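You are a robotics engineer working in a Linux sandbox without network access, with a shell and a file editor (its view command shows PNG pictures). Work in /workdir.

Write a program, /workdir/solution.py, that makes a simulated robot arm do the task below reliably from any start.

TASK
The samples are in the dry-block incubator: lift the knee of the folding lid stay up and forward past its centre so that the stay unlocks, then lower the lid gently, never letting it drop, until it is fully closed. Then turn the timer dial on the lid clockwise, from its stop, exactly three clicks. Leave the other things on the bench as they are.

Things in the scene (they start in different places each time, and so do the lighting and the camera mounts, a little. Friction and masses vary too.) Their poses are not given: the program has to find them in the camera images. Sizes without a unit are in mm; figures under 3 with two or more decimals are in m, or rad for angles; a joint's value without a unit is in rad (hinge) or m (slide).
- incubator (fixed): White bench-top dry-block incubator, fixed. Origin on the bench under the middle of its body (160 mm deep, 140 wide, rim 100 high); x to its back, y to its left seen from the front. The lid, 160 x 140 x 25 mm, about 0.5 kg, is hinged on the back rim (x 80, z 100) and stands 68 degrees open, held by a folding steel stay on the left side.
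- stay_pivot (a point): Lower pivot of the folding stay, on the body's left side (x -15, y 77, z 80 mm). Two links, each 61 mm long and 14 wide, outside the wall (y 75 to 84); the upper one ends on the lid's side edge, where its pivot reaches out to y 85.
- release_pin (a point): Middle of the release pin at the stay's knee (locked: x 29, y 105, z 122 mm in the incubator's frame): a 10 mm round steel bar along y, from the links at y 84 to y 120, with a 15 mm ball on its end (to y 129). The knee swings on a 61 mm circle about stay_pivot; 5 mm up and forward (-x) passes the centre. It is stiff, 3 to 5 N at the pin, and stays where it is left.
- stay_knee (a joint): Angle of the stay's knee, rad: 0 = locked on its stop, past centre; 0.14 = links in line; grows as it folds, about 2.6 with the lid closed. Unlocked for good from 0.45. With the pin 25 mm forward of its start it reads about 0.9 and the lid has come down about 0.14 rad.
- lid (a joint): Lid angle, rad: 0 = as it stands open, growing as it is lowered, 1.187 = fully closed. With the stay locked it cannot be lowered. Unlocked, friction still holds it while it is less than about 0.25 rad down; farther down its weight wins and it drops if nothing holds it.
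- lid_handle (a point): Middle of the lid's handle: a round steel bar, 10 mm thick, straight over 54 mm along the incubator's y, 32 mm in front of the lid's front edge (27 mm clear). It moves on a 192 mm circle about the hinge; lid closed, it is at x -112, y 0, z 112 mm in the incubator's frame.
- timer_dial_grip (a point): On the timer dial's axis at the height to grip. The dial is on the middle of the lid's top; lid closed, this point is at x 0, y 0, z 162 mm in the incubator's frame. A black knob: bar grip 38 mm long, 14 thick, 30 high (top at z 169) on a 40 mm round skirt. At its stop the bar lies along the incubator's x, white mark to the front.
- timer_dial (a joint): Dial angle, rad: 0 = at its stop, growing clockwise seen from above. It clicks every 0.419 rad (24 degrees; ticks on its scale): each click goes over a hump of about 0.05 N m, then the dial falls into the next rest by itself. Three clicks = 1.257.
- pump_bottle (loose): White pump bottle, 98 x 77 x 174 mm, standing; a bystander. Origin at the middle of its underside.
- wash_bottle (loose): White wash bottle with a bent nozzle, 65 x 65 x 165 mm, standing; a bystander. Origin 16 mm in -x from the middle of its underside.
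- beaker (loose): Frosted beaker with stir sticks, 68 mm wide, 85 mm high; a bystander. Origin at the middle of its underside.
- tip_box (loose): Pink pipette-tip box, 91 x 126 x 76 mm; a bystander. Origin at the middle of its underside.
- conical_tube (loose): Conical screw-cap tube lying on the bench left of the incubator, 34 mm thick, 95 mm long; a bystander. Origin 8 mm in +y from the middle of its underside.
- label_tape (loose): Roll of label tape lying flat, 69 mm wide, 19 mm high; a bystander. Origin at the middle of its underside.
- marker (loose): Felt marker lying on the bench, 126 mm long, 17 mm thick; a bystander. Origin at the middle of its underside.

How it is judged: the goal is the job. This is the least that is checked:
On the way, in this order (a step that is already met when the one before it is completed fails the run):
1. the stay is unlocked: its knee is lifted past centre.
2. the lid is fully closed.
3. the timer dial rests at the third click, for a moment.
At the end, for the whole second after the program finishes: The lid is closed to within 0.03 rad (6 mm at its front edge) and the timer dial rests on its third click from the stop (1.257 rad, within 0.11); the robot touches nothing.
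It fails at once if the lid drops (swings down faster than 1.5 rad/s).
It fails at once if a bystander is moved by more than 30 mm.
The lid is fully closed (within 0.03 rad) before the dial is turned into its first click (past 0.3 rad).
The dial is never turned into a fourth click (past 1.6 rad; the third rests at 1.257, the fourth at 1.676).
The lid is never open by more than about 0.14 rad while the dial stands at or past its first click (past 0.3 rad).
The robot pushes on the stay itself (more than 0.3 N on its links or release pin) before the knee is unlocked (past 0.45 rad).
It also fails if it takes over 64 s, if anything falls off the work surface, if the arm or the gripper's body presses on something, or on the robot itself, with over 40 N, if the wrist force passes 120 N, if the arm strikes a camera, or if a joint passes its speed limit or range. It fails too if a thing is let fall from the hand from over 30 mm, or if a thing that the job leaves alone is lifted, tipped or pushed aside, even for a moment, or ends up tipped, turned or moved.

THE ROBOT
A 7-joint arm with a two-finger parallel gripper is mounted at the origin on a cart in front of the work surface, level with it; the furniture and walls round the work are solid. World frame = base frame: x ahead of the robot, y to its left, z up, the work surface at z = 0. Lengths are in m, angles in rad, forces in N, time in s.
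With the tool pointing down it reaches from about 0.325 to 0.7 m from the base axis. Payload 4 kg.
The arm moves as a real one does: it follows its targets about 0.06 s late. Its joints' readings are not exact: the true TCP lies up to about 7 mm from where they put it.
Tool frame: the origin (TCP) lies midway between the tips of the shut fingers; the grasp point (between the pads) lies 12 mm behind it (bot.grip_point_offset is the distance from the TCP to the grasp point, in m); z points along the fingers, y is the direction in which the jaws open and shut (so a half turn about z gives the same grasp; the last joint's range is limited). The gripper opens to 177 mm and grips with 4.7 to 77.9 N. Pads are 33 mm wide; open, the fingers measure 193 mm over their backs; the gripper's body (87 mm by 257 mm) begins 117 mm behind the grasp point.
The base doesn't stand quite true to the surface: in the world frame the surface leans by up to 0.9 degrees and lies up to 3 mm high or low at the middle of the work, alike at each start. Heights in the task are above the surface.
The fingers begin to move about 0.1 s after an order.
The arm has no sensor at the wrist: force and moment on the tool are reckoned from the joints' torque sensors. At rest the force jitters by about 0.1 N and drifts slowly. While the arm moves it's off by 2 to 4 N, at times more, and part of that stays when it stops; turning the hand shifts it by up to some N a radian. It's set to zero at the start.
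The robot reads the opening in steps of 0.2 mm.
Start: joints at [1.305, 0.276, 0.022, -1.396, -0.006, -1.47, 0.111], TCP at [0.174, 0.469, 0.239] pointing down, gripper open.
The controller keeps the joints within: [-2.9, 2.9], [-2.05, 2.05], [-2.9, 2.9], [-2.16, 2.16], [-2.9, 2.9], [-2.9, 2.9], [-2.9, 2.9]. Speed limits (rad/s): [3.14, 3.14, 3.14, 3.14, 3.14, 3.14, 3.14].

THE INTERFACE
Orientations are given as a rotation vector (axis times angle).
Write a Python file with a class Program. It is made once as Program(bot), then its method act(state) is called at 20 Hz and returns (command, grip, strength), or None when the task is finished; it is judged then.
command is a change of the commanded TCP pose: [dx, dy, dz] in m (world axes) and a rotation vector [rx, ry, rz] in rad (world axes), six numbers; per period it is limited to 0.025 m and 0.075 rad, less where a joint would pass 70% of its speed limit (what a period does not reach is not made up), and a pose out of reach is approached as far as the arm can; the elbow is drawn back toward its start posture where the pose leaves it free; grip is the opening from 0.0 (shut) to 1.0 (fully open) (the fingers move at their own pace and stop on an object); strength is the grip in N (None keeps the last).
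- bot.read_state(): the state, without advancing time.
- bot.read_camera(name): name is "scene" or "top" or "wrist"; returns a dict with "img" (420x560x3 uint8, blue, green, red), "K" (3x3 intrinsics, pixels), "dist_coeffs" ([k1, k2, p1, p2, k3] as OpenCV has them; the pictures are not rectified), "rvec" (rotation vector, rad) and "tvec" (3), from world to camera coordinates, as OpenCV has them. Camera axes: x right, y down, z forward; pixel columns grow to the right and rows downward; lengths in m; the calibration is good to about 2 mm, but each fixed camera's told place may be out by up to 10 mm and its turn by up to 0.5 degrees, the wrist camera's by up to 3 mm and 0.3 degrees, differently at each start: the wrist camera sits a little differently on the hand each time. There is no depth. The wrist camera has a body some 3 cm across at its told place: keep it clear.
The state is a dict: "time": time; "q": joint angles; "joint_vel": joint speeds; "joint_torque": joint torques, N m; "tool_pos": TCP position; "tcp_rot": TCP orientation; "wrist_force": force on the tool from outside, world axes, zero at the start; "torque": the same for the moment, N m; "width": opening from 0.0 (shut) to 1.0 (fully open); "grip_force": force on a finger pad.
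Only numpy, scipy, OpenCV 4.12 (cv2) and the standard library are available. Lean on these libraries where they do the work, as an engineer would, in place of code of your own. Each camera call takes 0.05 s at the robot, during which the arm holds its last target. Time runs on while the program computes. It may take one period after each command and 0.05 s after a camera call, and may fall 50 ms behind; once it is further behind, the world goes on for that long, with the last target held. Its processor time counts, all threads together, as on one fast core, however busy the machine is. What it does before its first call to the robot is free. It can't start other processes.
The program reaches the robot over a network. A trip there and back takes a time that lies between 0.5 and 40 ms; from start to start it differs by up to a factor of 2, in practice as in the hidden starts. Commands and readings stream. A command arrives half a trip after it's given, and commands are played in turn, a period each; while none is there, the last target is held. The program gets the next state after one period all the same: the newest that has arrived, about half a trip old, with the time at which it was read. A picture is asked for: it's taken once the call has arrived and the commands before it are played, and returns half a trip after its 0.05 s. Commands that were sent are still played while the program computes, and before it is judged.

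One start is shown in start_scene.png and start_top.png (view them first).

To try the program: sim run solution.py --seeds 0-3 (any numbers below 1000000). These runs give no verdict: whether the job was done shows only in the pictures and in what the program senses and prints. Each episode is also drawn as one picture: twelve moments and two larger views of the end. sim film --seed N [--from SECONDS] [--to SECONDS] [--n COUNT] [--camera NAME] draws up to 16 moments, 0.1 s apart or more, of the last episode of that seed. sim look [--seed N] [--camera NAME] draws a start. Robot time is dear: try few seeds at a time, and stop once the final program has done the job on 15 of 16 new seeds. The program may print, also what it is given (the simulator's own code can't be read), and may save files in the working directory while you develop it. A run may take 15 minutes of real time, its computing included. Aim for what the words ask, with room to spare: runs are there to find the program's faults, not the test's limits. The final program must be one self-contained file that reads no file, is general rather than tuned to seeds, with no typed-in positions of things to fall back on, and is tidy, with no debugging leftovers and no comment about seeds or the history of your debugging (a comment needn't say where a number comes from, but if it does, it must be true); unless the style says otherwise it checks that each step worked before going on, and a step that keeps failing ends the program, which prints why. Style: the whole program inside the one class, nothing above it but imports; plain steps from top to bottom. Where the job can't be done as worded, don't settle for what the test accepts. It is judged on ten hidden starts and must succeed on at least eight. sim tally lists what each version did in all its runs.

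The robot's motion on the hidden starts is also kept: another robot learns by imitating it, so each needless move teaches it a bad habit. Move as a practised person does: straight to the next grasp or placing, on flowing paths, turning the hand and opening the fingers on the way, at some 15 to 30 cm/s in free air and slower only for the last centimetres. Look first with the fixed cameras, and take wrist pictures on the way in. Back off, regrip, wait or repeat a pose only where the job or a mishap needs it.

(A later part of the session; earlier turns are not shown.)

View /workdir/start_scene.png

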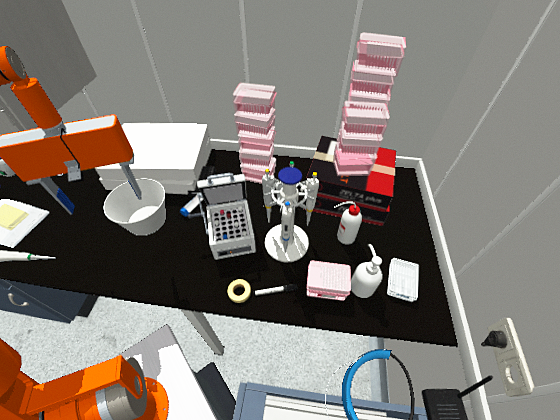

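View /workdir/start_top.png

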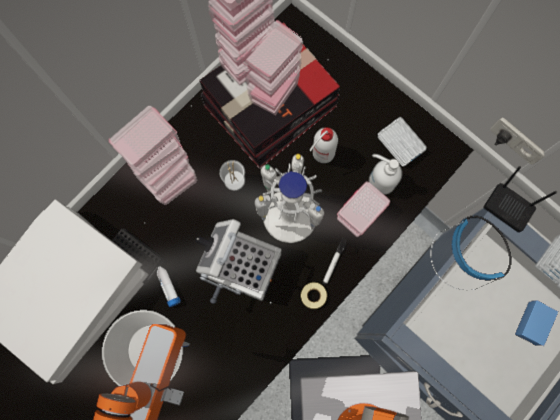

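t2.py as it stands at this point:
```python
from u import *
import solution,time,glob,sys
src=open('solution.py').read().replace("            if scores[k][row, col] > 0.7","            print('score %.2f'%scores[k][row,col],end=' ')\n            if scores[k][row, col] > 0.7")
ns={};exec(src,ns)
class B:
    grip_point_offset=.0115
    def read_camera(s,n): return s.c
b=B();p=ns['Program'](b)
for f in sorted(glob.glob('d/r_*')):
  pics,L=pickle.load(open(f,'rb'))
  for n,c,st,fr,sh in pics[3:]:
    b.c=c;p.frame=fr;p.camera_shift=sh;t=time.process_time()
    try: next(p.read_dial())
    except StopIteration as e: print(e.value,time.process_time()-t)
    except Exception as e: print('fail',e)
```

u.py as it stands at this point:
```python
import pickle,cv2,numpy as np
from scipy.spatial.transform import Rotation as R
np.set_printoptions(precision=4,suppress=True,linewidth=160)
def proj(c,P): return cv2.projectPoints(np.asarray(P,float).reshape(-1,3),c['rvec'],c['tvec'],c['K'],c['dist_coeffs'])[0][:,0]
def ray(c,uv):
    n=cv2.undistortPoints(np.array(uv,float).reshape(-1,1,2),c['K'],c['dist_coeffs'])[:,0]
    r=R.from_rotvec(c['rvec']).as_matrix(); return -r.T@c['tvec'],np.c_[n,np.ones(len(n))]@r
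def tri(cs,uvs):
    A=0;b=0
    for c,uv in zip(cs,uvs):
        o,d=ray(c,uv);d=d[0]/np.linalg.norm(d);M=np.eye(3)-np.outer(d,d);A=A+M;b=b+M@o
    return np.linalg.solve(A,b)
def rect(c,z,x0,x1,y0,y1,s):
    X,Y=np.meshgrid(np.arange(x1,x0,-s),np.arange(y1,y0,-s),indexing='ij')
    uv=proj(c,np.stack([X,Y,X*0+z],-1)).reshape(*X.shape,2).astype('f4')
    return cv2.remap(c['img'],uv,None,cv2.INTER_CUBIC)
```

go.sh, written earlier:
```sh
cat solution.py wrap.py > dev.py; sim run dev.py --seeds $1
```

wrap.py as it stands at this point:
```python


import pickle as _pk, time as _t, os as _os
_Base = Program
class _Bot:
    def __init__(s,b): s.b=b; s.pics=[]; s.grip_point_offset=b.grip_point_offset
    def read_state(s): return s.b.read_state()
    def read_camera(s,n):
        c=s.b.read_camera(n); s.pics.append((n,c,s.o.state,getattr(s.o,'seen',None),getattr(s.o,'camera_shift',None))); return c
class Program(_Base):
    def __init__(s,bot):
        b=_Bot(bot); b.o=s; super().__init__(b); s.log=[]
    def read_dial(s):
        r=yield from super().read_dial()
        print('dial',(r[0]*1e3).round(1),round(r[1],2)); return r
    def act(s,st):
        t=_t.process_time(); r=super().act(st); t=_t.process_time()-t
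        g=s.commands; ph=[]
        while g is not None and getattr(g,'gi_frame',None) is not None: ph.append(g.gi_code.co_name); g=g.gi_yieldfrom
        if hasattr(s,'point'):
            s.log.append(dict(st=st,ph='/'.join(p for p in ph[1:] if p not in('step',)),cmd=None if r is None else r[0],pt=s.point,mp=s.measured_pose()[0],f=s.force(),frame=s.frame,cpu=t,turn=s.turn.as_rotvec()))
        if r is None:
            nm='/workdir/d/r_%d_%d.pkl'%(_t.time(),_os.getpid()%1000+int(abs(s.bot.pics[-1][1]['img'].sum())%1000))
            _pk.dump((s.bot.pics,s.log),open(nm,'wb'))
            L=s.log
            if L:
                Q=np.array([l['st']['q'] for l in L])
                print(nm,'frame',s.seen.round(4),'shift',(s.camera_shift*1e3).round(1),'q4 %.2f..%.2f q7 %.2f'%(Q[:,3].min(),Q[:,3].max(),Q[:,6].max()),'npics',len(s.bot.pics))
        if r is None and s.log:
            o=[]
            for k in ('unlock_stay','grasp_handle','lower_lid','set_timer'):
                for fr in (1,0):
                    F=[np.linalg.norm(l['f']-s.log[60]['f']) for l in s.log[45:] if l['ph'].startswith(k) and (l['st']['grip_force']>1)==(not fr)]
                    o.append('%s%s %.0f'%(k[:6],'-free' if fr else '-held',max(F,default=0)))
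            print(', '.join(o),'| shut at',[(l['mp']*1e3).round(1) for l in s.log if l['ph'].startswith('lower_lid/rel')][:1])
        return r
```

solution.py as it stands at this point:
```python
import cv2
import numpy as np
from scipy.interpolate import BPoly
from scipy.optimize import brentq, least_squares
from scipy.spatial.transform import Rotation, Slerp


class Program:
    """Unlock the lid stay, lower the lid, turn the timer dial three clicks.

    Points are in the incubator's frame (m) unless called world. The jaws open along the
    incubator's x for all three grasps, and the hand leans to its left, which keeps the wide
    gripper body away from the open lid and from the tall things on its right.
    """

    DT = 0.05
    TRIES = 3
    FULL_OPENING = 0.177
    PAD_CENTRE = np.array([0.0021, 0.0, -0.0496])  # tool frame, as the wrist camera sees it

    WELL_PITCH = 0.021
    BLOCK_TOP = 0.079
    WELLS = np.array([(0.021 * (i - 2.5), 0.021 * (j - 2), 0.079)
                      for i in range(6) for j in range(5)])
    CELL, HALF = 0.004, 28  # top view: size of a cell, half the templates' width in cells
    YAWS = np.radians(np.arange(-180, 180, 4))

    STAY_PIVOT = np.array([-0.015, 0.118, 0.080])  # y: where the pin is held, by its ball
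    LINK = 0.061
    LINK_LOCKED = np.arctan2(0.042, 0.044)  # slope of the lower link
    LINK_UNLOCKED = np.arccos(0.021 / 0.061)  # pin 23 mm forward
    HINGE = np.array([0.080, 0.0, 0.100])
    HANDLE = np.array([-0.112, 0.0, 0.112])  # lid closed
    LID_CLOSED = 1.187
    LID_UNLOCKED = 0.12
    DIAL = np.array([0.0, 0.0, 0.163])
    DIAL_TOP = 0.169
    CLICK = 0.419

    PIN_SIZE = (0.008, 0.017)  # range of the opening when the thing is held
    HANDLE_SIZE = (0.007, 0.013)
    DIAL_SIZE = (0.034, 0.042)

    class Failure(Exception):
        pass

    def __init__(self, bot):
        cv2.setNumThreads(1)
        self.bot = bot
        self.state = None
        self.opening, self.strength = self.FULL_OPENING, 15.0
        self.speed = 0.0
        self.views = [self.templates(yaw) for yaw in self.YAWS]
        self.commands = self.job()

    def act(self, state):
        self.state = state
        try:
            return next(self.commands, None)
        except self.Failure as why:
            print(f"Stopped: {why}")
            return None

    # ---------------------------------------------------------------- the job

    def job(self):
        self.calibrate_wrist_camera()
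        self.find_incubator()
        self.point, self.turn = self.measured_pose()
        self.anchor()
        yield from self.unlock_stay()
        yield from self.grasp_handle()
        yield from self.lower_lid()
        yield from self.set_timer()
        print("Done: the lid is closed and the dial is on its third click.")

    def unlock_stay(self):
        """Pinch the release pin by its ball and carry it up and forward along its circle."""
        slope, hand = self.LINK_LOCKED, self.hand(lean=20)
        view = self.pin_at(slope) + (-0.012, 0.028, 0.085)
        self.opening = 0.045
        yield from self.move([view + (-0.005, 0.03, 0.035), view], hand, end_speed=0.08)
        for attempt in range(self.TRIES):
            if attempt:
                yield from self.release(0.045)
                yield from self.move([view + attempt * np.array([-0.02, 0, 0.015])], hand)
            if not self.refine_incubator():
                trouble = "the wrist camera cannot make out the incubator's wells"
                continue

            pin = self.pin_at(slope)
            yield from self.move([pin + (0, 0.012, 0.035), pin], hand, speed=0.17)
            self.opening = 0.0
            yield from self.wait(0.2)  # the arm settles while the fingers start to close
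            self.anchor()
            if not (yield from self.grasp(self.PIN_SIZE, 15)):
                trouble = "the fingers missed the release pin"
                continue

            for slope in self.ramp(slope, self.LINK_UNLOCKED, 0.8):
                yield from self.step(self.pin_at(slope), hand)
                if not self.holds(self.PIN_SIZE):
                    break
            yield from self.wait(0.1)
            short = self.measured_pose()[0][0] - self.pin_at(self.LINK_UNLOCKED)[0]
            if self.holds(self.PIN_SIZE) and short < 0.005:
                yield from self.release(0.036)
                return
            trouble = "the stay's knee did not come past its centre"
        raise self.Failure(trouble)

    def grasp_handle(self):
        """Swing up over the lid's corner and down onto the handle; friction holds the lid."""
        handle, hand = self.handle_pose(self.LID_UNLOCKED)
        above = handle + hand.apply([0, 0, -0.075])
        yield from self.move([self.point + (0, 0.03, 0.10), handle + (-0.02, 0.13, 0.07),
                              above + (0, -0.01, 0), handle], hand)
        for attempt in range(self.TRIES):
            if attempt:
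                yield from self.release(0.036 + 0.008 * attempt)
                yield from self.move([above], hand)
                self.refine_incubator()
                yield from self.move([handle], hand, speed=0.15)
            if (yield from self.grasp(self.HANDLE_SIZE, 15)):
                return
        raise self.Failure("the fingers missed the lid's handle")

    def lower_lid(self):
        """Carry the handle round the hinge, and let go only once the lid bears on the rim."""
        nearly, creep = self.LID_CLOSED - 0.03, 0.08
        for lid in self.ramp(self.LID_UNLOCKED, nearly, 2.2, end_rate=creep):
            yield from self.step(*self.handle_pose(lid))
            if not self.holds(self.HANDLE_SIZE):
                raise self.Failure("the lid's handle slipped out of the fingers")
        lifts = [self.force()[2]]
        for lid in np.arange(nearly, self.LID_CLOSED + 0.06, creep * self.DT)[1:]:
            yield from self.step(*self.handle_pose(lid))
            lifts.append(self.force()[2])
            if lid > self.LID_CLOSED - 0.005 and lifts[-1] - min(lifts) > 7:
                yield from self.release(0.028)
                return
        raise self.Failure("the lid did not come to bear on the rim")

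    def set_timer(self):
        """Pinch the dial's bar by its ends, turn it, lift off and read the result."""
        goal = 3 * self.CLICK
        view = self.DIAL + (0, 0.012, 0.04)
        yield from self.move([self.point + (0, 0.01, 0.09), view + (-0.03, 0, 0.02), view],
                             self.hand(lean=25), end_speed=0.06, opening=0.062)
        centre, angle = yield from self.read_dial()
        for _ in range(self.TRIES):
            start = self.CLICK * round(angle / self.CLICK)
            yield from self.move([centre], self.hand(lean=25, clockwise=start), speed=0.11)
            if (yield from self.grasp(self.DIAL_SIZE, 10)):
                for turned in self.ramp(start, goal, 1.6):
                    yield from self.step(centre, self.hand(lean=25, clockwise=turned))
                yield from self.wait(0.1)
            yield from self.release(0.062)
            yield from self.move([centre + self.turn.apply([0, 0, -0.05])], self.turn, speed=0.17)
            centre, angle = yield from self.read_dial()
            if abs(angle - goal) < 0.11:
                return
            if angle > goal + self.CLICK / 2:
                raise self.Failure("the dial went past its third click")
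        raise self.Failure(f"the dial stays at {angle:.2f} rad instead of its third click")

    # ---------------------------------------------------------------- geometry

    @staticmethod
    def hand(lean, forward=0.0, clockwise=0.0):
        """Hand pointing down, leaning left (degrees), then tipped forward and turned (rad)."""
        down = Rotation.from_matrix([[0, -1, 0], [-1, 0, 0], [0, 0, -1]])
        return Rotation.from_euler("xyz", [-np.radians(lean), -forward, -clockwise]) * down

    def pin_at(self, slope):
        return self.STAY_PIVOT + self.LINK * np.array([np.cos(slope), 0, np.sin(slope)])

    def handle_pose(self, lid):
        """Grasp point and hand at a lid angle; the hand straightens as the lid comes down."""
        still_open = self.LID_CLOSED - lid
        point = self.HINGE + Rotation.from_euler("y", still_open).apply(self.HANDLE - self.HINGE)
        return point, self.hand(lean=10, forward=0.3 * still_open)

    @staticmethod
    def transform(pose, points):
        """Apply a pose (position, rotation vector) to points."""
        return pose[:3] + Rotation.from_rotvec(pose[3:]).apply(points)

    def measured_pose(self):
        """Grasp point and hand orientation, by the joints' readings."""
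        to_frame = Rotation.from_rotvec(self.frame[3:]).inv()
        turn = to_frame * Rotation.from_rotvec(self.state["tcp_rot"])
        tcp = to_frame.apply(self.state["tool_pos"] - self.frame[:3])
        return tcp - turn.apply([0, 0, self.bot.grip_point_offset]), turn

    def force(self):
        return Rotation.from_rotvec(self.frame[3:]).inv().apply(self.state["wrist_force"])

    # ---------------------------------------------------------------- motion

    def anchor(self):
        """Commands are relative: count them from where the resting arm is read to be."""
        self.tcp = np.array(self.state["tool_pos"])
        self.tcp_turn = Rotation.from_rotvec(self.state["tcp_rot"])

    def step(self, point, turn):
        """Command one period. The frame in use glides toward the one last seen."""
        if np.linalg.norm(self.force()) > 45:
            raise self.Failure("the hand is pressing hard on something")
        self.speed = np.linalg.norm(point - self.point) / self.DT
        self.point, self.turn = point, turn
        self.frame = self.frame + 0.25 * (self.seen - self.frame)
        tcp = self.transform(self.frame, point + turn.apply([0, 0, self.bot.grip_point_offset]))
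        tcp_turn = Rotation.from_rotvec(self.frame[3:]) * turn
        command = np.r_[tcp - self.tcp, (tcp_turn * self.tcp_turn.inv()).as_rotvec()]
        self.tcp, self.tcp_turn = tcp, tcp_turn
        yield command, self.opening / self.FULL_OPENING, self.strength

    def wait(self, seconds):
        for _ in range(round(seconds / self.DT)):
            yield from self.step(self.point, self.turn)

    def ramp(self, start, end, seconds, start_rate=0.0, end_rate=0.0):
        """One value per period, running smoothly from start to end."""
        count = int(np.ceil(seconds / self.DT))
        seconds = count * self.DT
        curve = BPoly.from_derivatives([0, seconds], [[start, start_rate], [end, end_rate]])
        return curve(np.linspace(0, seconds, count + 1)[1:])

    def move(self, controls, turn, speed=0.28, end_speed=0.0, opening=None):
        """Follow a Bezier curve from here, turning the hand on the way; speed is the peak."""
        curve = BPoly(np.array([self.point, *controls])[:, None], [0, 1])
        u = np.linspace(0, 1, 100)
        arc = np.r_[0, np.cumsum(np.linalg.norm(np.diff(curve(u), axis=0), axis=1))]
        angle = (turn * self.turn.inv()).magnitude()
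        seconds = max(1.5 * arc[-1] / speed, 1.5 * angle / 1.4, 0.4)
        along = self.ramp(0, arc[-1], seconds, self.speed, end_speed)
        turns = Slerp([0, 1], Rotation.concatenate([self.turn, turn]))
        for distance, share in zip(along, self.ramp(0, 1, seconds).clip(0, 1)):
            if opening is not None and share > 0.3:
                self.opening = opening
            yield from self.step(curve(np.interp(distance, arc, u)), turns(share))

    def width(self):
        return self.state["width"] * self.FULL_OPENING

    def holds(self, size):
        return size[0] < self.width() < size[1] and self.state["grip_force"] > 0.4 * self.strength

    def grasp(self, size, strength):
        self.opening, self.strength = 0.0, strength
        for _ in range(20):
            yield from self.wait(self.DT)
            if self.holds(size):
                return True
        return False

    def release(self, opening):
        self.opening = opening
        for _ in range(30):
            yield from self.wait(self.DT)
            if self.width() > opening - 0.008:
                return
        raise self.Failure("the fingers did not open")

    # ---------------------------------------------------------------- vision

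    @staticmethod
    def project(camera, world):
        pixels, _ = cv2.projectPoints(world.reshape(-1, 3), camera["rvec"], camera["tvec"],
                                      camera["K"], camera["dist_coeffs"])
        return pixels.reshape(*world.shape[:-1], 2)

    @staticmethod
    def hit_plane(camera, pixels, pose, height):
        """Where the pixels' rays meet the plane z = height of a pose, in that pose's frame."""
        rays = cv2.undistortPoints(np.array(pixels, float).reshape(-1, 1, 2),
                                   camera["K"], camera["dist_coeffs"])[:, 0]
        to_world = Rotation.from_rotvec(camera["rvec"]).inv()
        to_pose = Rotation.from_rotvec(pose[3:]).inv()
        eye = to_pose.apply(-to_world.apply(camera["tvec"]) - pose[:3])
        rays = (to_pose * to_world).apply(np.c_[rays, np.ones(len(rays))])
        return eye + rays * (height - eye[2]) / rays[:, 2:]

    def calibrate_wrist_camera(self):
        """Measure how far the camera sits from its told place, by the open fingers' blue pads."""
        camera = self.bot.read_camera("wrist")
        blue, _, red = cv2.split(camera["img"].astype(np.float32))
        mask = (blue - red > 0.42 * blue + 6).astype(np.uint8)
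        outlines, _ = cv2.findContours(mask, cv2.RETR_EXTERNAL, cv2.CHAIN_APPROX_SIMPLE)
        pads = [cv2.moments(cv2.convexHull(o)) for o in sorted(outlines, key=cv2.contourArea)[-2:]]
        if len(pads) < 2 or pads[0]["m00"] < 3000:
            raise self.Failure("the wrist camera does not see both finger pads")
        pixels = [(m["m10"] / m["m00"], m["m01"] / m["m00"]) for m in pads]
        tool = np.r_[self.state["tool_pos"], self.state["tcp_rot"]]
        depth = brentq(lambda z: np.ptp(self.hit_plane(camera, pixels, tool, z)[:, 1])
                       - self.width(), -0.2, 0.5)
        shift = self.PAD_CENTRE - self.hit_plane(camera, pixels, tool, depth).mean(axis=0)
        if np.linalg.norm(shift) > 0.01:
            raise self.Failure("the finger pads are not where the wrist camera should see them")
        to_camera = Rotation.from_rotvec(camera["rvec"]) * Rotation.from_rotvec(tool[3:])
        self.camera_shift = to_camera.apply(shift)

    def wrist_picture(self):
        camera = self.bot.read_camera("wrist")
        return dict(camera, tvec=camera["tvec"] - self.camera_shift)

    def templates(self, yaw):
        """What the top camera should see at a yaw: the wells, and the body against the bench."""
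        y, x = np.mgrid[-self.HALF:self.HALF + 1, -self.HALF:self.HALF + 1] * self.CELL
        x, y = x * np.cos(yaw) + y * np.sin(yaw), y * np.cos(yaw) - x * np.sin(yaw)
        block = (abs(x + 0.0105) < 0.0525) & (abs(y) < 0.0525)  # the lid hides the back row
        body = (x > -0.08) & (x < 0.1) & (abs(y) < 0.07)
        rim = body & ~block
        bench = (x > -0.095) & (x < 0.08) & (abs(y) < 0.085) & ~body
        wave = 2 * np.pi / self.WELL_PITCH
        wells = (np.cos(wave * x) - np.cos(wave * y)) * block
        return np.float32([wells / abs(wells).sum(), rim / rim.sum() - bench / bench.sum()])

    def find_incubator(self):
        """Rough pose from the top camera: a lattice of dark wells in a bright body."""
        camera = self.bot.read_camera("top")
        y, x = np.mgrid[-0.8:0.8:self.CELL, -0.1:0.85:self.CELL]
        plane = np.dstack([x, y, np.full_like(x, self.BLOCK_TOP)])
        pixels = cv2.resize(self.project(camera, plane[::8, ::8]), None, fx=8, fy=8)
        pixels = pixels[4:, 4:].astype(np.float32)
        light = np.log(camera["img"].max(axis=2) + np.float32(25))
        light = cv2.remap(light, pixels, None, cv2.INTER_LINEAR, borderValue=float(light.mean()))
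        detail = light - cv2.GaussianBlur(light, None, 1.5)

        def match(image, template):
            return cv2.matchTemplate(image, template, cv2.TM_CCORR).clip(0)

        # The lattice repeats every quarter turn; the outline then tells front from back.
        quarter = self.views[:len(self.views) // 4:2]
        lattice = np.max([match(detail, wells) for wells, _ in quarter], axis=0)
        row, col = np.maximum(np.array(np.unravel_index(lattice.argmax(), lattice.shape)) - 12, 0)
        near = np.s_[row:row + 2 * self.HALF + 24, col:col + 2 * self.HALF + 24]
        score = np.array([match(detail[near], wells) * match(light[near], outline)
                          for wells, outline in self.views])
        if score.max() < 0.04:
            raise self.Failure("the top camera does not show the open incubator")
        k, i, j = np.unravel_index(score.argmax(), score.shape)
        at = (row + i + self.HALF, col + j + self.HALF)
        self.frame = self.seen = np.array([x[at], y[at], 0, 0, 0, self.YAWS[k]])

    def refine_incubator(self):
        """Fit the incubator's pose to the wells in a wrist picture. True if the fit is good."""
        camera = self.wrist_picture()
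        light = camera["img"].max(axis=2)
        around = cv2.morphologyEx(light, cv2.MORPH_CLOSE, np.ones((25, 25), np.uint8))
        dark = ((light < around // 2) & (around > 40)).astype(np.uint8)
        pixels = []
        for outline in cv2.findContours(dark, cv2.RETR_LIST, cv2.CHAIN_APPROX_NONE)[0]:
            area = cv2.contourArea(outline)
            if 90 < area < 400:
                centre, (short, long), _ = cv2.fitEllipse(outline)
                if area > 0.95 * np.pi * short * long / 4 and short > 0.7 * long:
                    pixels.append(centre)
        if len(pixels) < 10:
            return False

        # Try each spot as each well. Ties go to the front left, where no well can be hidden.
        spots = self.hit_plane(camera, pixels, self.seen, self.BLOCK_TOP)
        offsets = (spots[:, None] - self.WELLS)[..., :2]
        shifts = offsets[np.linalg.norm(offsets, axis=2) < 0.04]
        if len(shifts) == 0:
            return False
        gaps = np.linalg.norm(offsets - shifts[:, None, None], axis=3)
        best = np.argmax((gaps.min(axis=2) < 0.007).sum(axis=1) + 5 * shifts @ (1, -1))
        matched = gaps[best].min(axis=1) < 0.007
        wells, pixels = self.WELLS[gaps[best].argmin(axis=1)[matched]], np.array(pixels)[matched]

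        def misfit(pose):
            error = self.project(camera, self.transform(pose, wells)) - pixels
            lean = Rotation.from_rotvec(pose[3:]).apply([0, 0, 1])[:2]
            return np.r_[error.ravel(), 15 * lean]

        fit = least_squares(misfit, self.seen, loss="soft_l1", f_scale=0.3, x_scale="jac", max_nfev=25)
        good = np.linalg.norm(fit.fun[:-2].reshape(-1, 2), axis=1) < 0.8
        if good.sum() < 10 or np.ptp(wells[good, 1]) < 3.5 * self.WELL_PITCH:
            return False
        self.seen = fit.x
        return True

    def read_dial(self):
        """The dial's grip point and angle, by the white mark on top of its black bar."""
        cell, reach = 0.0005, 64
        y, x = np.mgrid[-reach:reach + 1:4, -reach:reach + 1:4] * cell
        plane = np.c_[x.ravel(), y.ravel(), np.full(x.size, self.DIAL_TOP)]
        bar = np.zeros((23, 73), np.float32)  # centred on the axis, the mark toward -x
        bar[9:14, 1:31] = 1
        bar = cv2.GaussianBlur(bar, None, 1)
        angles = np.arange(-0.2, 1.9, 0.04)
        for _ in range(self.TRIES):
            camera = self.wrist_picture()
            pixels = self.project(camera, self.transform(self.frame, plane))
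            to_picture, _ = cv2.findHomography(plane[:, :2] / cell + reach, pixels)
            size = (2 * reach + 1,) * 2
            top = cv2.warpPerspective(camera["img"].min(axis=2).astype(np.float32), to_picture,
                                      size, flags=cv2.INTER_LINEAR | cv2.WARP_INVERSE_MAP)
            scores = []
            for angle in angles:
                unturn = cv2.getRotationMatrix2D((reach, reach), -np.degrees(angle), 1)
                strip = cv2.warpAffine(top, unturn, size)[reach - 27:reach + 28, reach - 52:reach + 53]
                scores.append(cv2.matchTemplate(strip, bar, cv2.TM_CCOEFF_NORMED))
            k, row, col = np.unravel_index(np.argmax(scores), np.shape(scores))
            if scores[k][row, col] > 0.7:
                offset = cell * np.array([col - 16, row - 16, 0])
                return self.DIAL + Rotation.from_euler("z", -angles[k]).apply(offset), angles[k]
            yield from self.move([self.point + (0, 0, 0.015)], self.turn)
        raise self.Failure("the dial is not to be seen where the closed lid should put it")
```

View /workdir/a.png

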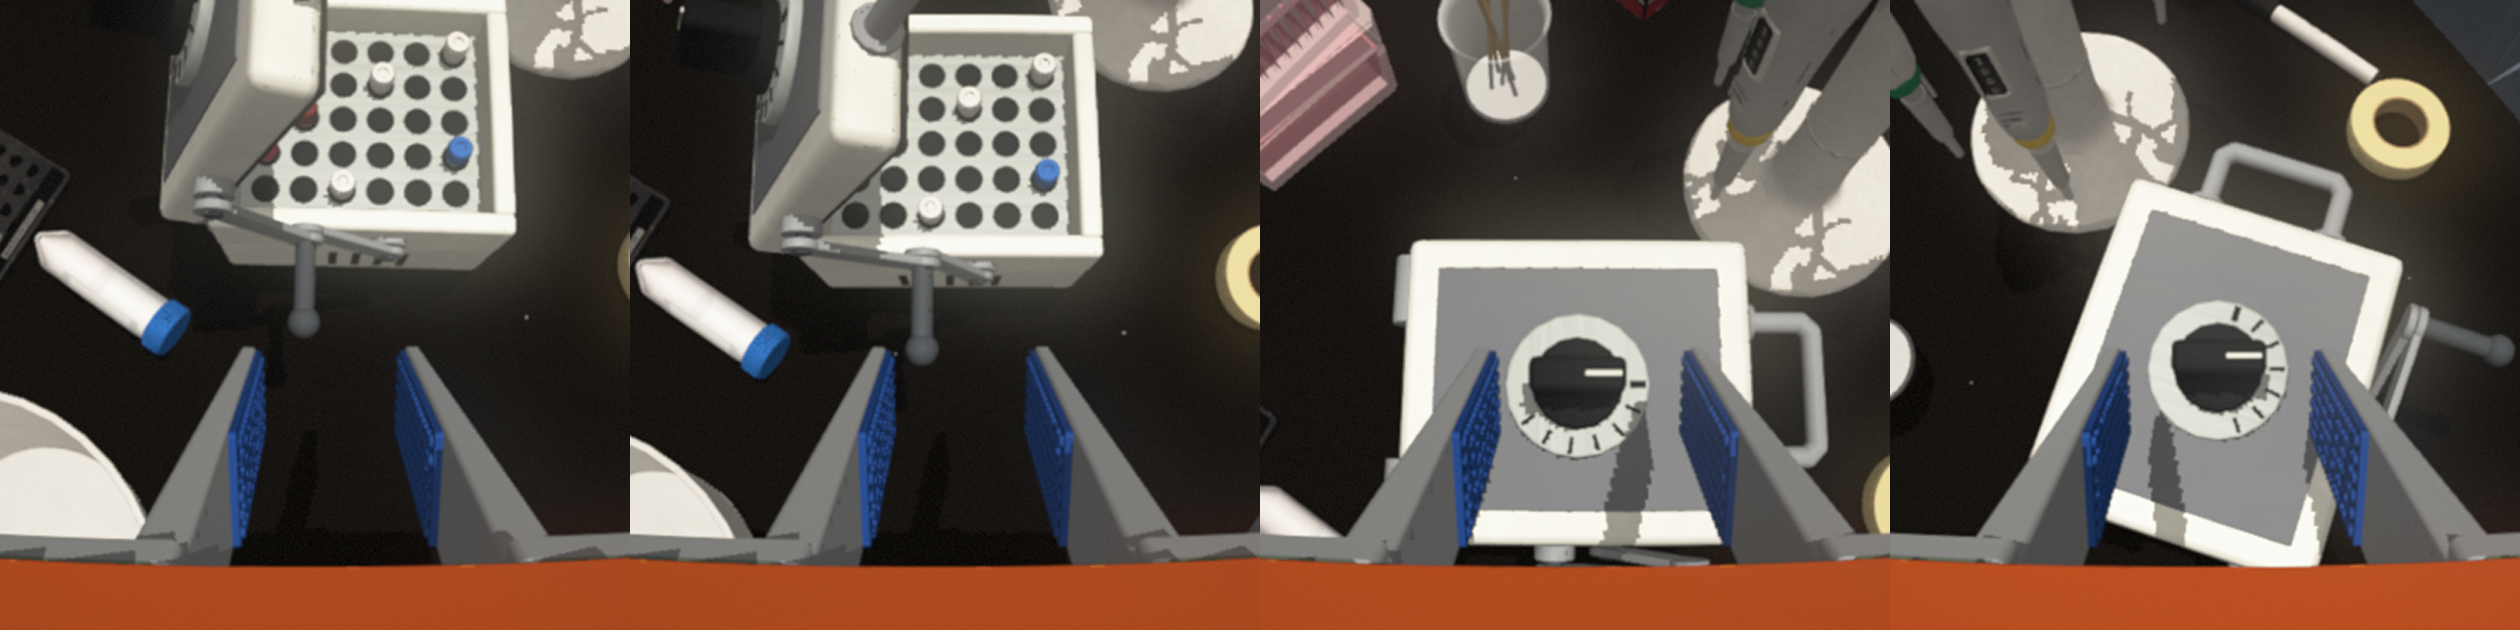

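```bash
cd /workdir; python3 - <<'E'
s=open('solution.py').read()
a=s.index('            for slope in self.ramp(slope');b=s.index('            trouble = "the stay')
s=s[:a]+'''            # The arm yields to the stiff knee, so carry on until the pin itself has arrived.
            goal = self.pin_at(self.LINK_UNLOCKED)[0]
            for slope in [*self.ramp(slope, self.LINK_UNLOCKED, 0.7, end_rate=0.4),
                          *self.creep(self.LINK_UNLOCKED, 0.25, 0.4)]:
                yield from self.step(self.pin_at(slope), hand)
                if not self.holds(self.PIN_SIZE):
                    break
                if self.measured_pose()[0][0] < goal + 0.002:
                    yield from self.release(0.036)
                    return
            slope = min(slope, self.LINK_UNLOCKED)
'''+s[b:]
a=s.index('        nearly, creep =');b=s.index('                yield from self.release(0.028)')
s=s[:a]+'''        nearly, rate = self.LID_CLOSED - 0.03, 0.08
        lifts = []
        for lid in self.ramp(self.LID_UNLOCKED, nearly, 2.2, end_rate=rate):
            yield from self.step(*self.handle_pose(lid))
            lifts.append(self.force()[2])
            if not self.holds(self.HANDLE_SIZE):
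                raise self.Failure("the lid's handle slipped out of the fingers")
        carrying = np.median(lifts[-7:])
        for lid in self.creep(nearly, 0.09, rate):
            yield from self.step(*self.handle_pose(lid))
            lifts.append(self.force()[2])
            if min(lifts[-2:]) > carrying + 5:
'''+s[b:]
s=s.replace('''    def move(self, controls''','''    def creep(self, start, span, rate):
        """One value per period, going on from start at a steady rate."""
        return np.arange(start, start + span, rate * self.DT)[1:]

    def move(self, controls''')
a=s.index('    def read_dial(self):')
s=s[:a]+'''    def read_dial(self):
        """The dial's grip point and angle, by the white mark on top of its black bar."""
        cell, play = 0.0005, 16  # the axis is looked for up to `play` cells from its place
        bar = np.zeros((23, 73), np.float32)  # centred on the axis, the mark toward -x
        bar[9:14, 1:31] = 1
        bar = cv2.GaussianBlur(bar, None, 1)
        size = np.array(bar.shape[::-1]) + 2 * play
        corners = np.float32([(0, 0), (1, 0), (1, 1), (0, 1)] * (size - 1))
        outline = np.c_[(corners - size // 2) * cell, np.full(4, self.DIAL_TOP)]
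        angles = np.arange(-1, 27) * self.CLICK / 6
        for _ in range(self.TRIES):
            camera = self.wrist_picture()
            light = camera["img"].min(axis=2)
            scores = []
            for angle in angles:
                world = self.transform(self.frame, Rotation.from_euler("z", -angle).apply(outline))
                warp = cv2.getPerspectiveTransform(np.float32(self.project(camera, world)), corners)
                strip = np.float32(cv2.warpPerspective(light, warp, tuple(size)))
                scores.append(cv2.matchTemplate(strip, bar, cv2.TM_CCOEFF_NORMED))
            k, row, col = np.unravel_index(np.argmax(scores), np.shape(scores))
            if scores[k][row, col] > 0.7:
                offset = cell * np.array([col - play, row - play, 0])
                return self.DIAL + Rotation.from_euler("z", -angles[k]).apply(offset), angles[k]
            yield from self.move([self.point + (0, 0, 0.015)], self.turn)
        raise self.Failure("the dial is not to be seen where the closed lid should put it")
'''
s=s.replace("abs(angle - goal) < 0.11","abs(angle - goal) < 0.08")
open('solution.py','w').write(s)
w=open('wrap.py').read().replace("'| shut at',","'| pin',[(l['mp']*1e3).round(1) for l in s.log if l['ph'].startswith('unlock_stay/rel')][2:3],'| shut at',")
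open('wrap.py','w').write(w)
E
sed -i 's/pics\[3:\]/pics[-2:]/' t2.py; python3 t2.py
cat > clr.py <<'E'
from u import *
import glob,sys
d=pickle.load(open('d/g0.pkl','rb'))
if len(sys.argv)>1:
  for a,b in (((136,166),(234,93)),((173,133),(275,96)),((151,107),(275,85)),((112,143),(237,84))): print(tri([d['top'],d['scene']],[a,b]))
seg=lambda x,y,z0,z1,r:[(x,y,z,r) for z in np.arange(z0,z1+1e-6,.005)]
O={'pip':np.array(seg(.5765,.2466,.27,.300,.007)+seg(.5765,.2466,.12,.27,.02)+seg(.549,.116,.12,.29,.02)+seg(.652,.229,.12,.29,.02)),
 'car':np.array(seg(.6007,.172,.0,.28,.04)+[(.6007+.08*np.cos(a),.172+.08*np.sin(a),.25,.01) for a in np.arange(0,6.3,.2)]+[(.6007+.036*np.cos(a),.172+.036*np.sin(a),.32,.002) for a in np.arange(0,6.3,.2)])}
for f in sorted(glob.glob('d/r_*')):
    pics,L=pickle.load(open(f,'rb'));out={}
    for k,P in O.items():
        m=[]
        for l in L:
            q=R.from_rotvec(l['st']['tcp_rot']).inv().apply(P[:,:3]-l['st']['tool_pos'])
            db=np.linalg.norm(np.maximum(abs(q-[0,0,-.1285-.05])-[.0435,.1285,.05],0),axis=1)-P[:,3]
            dc=np.linalg.norm(q-[.0756,-.0057,-.2233],axis=1)-.02-P[:,3]
            m.append(min(db.min(),dc.min()))
        out[k]=(round(min(m)*1e3),L[int(np.argmin(m))]['ph'][:9])
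    print(f,L[-1]['frame'][[0,1,5]],out)
E
python3 clr.py 1
```

```text
score 0.97 (array([-0.001 , -0.0005,  0.163 ]), np.float64(0.0)) 0.184174866
score 0.97 (array([-0.0016, -0.0016,  0.163 ]), np.float64(1.257)) 0.18195422900000002
score 0.92 (array([-0.0005, -0.001 ,  0.163 ]), np.float64(0.0)) 0.18009027199999994
score 0.92 (array([-0.0014, -0.002 ,  0.163 ]), np.float64(1.257)) 0.14716934000000004
score 0.93 (array([ 0.   , -0.001,  0.163]), np.float64(0.0)) 0.10865699200000023
score 0.97 (array([-0.0006, -0.0013,  0.163 ]), np.float64(1.257)) 0.1093228169999998
score 0.96 (array([-0.001, -0.001,  0.163]), np.float64(0.0)) 0.10911892000000023
score 0.96 (array([-0.0016, -0.0016,  0.163 ]), np.float64(1.257)) 0.10981886800000007
[0.6311 0.5189 0.3789]
[0.7207 0.4399 0.3651]
[0.7738 0.4957 0.3654]
[0.6828 0.579  0.37  ]
d/r_1799217632_868.pkl [0.4765 0.3077 1.1188] {'pip': (32, 'set_timer'), 'car': (45, 'set_timer')}
d/r_1799217785_610.pkl [0.4478 0.3058 1.3149] {'pip': (54, 'set_timer'), 'car': (68, 'set_timer')}
d/r_1799217789_1283.pkl [0.4574 0.3073 1.1397] {'pip': (37, 'set_timer'), 'car': (51, 'set_timer')}
d/r_1799217791_1201.pkl [0.4689 0.3417 1.4451] {'pip': (63, 'set_timer'), 'car': (40, 'set_timer')}
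```

```bash
cd /workdir; python3 -m cProfile -s tottime t2.py | sed -n 9,22p; sh go.sh 4-7
```

```text
         590761 function calls (574129 primitive calls) in 2.756 seconds

   Ordered by: internal time

   ncalls  tottime  percall  cumtime  percall filename:lineno(function)
      224    0.965    0.004    0.965    0.004 {matchTemplate}
      511    0.108    0.000    0.108    0.000 {built-in method marshal.loads}
    95/92    0.105    0.001    0.114    0.001 {built-in method _imp.create_dynamic}
      294    0.103    0.000    0.103    0.000 {method 'reduce' of 'numpy.ufunc' objects}
        4    0.069    0.017    0.069    0.017 {built-in method _pickle.load}
        8    0.064    0.008    1.273    0.159 <string>:394(read_dial)
      224    0.063    0.000    0.063    0.000 {projectPoints}
    95/55    0.040    0.000    0.708    0.013 {built-in method _imp.exec_dynamic}
       90    0.038    0.000    0.052    0.001 <string>:316(templates)
seed 4: ran (14.89 s, 0.23 s of it while the program computed)
  peaks (forces smoothed over 0.04 s; joint_speed as a share of its limit): {'wrist_N': 20.18, 'joint_speed': 0.41}
  printed:
    dial [ -1.  -1. 163.] 0.0
    dial [ -1.6  -1.6 163. ] 1.26
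    Done: the lid is closed and the dial is on its third click.
    /workdir/d/r_1799217910_1456.pkl frame [ 0.4914  0.3199  0.      0.0112 -0.0034  1.1432] shift [-0.2  1.4 -2.2] q4 -1.80..-0.72 q7 2.46 npics 5
    unlock-free 7, unlock-held 12, grasp_-free 7, grasp_-held 0, lower_-free 5, lower_-held 23, set_ti-free 8, set_ti-held 9 | pin [array([  6.6, 117. , 139.5])] | shut at [array([-113.4,    2.8,  111.4])]
seed 5: ran (15.02 s, 0.36 s of it while the program computed)
  peaks (forces smoothed over 0.04 s; joint_speed as a share of its limit): {'wrist_N': 22.3, 'joint_speed': 0.45}
  printed:
    dial [  0.  -1. 163.] 0.0
    dial [ -1.1  -1.4 163. ] 1.26
    Done: the lid is closed and the dial is on its third click.
    /workdir/d/r_1799217908_523.pkl frame [ 4.5070e-01  3.1970e-01  6.0000e-04  1.0900e-02 -3.0000e-03  1.2809e+00] shift [-0.9  2.5 -0.7] q4 -1.88..-0.95 q7 2.40 npics 5
    unlock-free 12, unlock-held 11, grasp_-free 12, grasp_-held 12, lower_-free 11, lower_-held 34, set_ti-free 13, set_ti-held 15 | pin [array([  6. , 116.8, 140.5])] | shut at [array([-113. ,    1.8,  110.4])]
seed 6: ran (14.59 s, 0.23 s of it while the program computed)
  peaks (forces smoothed over 0.04 s; joint_speed as a share of its limit): {'wrist_N': 20.12, 'joint_speed': 0.43}
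  printed:
    dial [ -1.  -1. 163.] 0.0
    dial [ -1.6  -1.6 163. ] 1.26
    Done: the lid is closed and the dial is on its third click.
    /workdir/d/r_1799217909_935.pkl frame [ 4.7070e-01  3.1130e-01  5.0000e-04  1.1700e-02 -1.9000e-03  1.2443e+00] shift [-0.9 -0.5  1.8] q4 -1.84..-0.90 q7 2.40 npics 5
    unlock-free 14, unlock-held 11, grasp_-free 14, grasp_-held 0, lower_-free 11, lower_-held 33, set_ti-free 15, set_ti-held 18 | pin [array([  6.5, 117. , 140. ])] | shut at [array([-113.6,    2.4,  114.4])]
seed 7: ran (14.95 s, 0.19 s of it while the program computed)
  peaks (forces smoothed over 0.04 s; joint_speed as a share of its limit): {'wrist_N': 21.37, 'joint_speed': 0.42}
  printed:
    dial [ -0.5  -0.5 163. ] 0.0
    dial [ -1.1  -1.4 163. ] 1.26
    Done: the lid is closed and the dial is on its third click.
    /workdir/d/r_1799217909_1386.pkl frame [4.7410e-01 3.3870e-01 1.0000e-04 1.3600e-02 3.4000e-03 1.1916e+00] shift [ 0.5 -0.   0.3] q4 -1.80..-0.72 q7 2.45 npics 5
    unlock-free 7, unlock-held 7, grasp_-free 8, grasp_-held 7, lower_-free 7, lower_-held 27, set_ti-free 8, set_ti-held 11 | pin [array([  6.7, 117.1, 139.5])] | shut at [array([-113.2,    1.9,  109.5])]
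seed 4 drawn, picture: /workdir/pics/film_17_4.png
seed 5 drawn, picture: /workdir/pics/film_17_5.png
seed 6 drawn, picture: /workdir/pics/film_17_6.png
seed 7 drawn, picture: /workdir/pics/film_17_7.png
4 run
```

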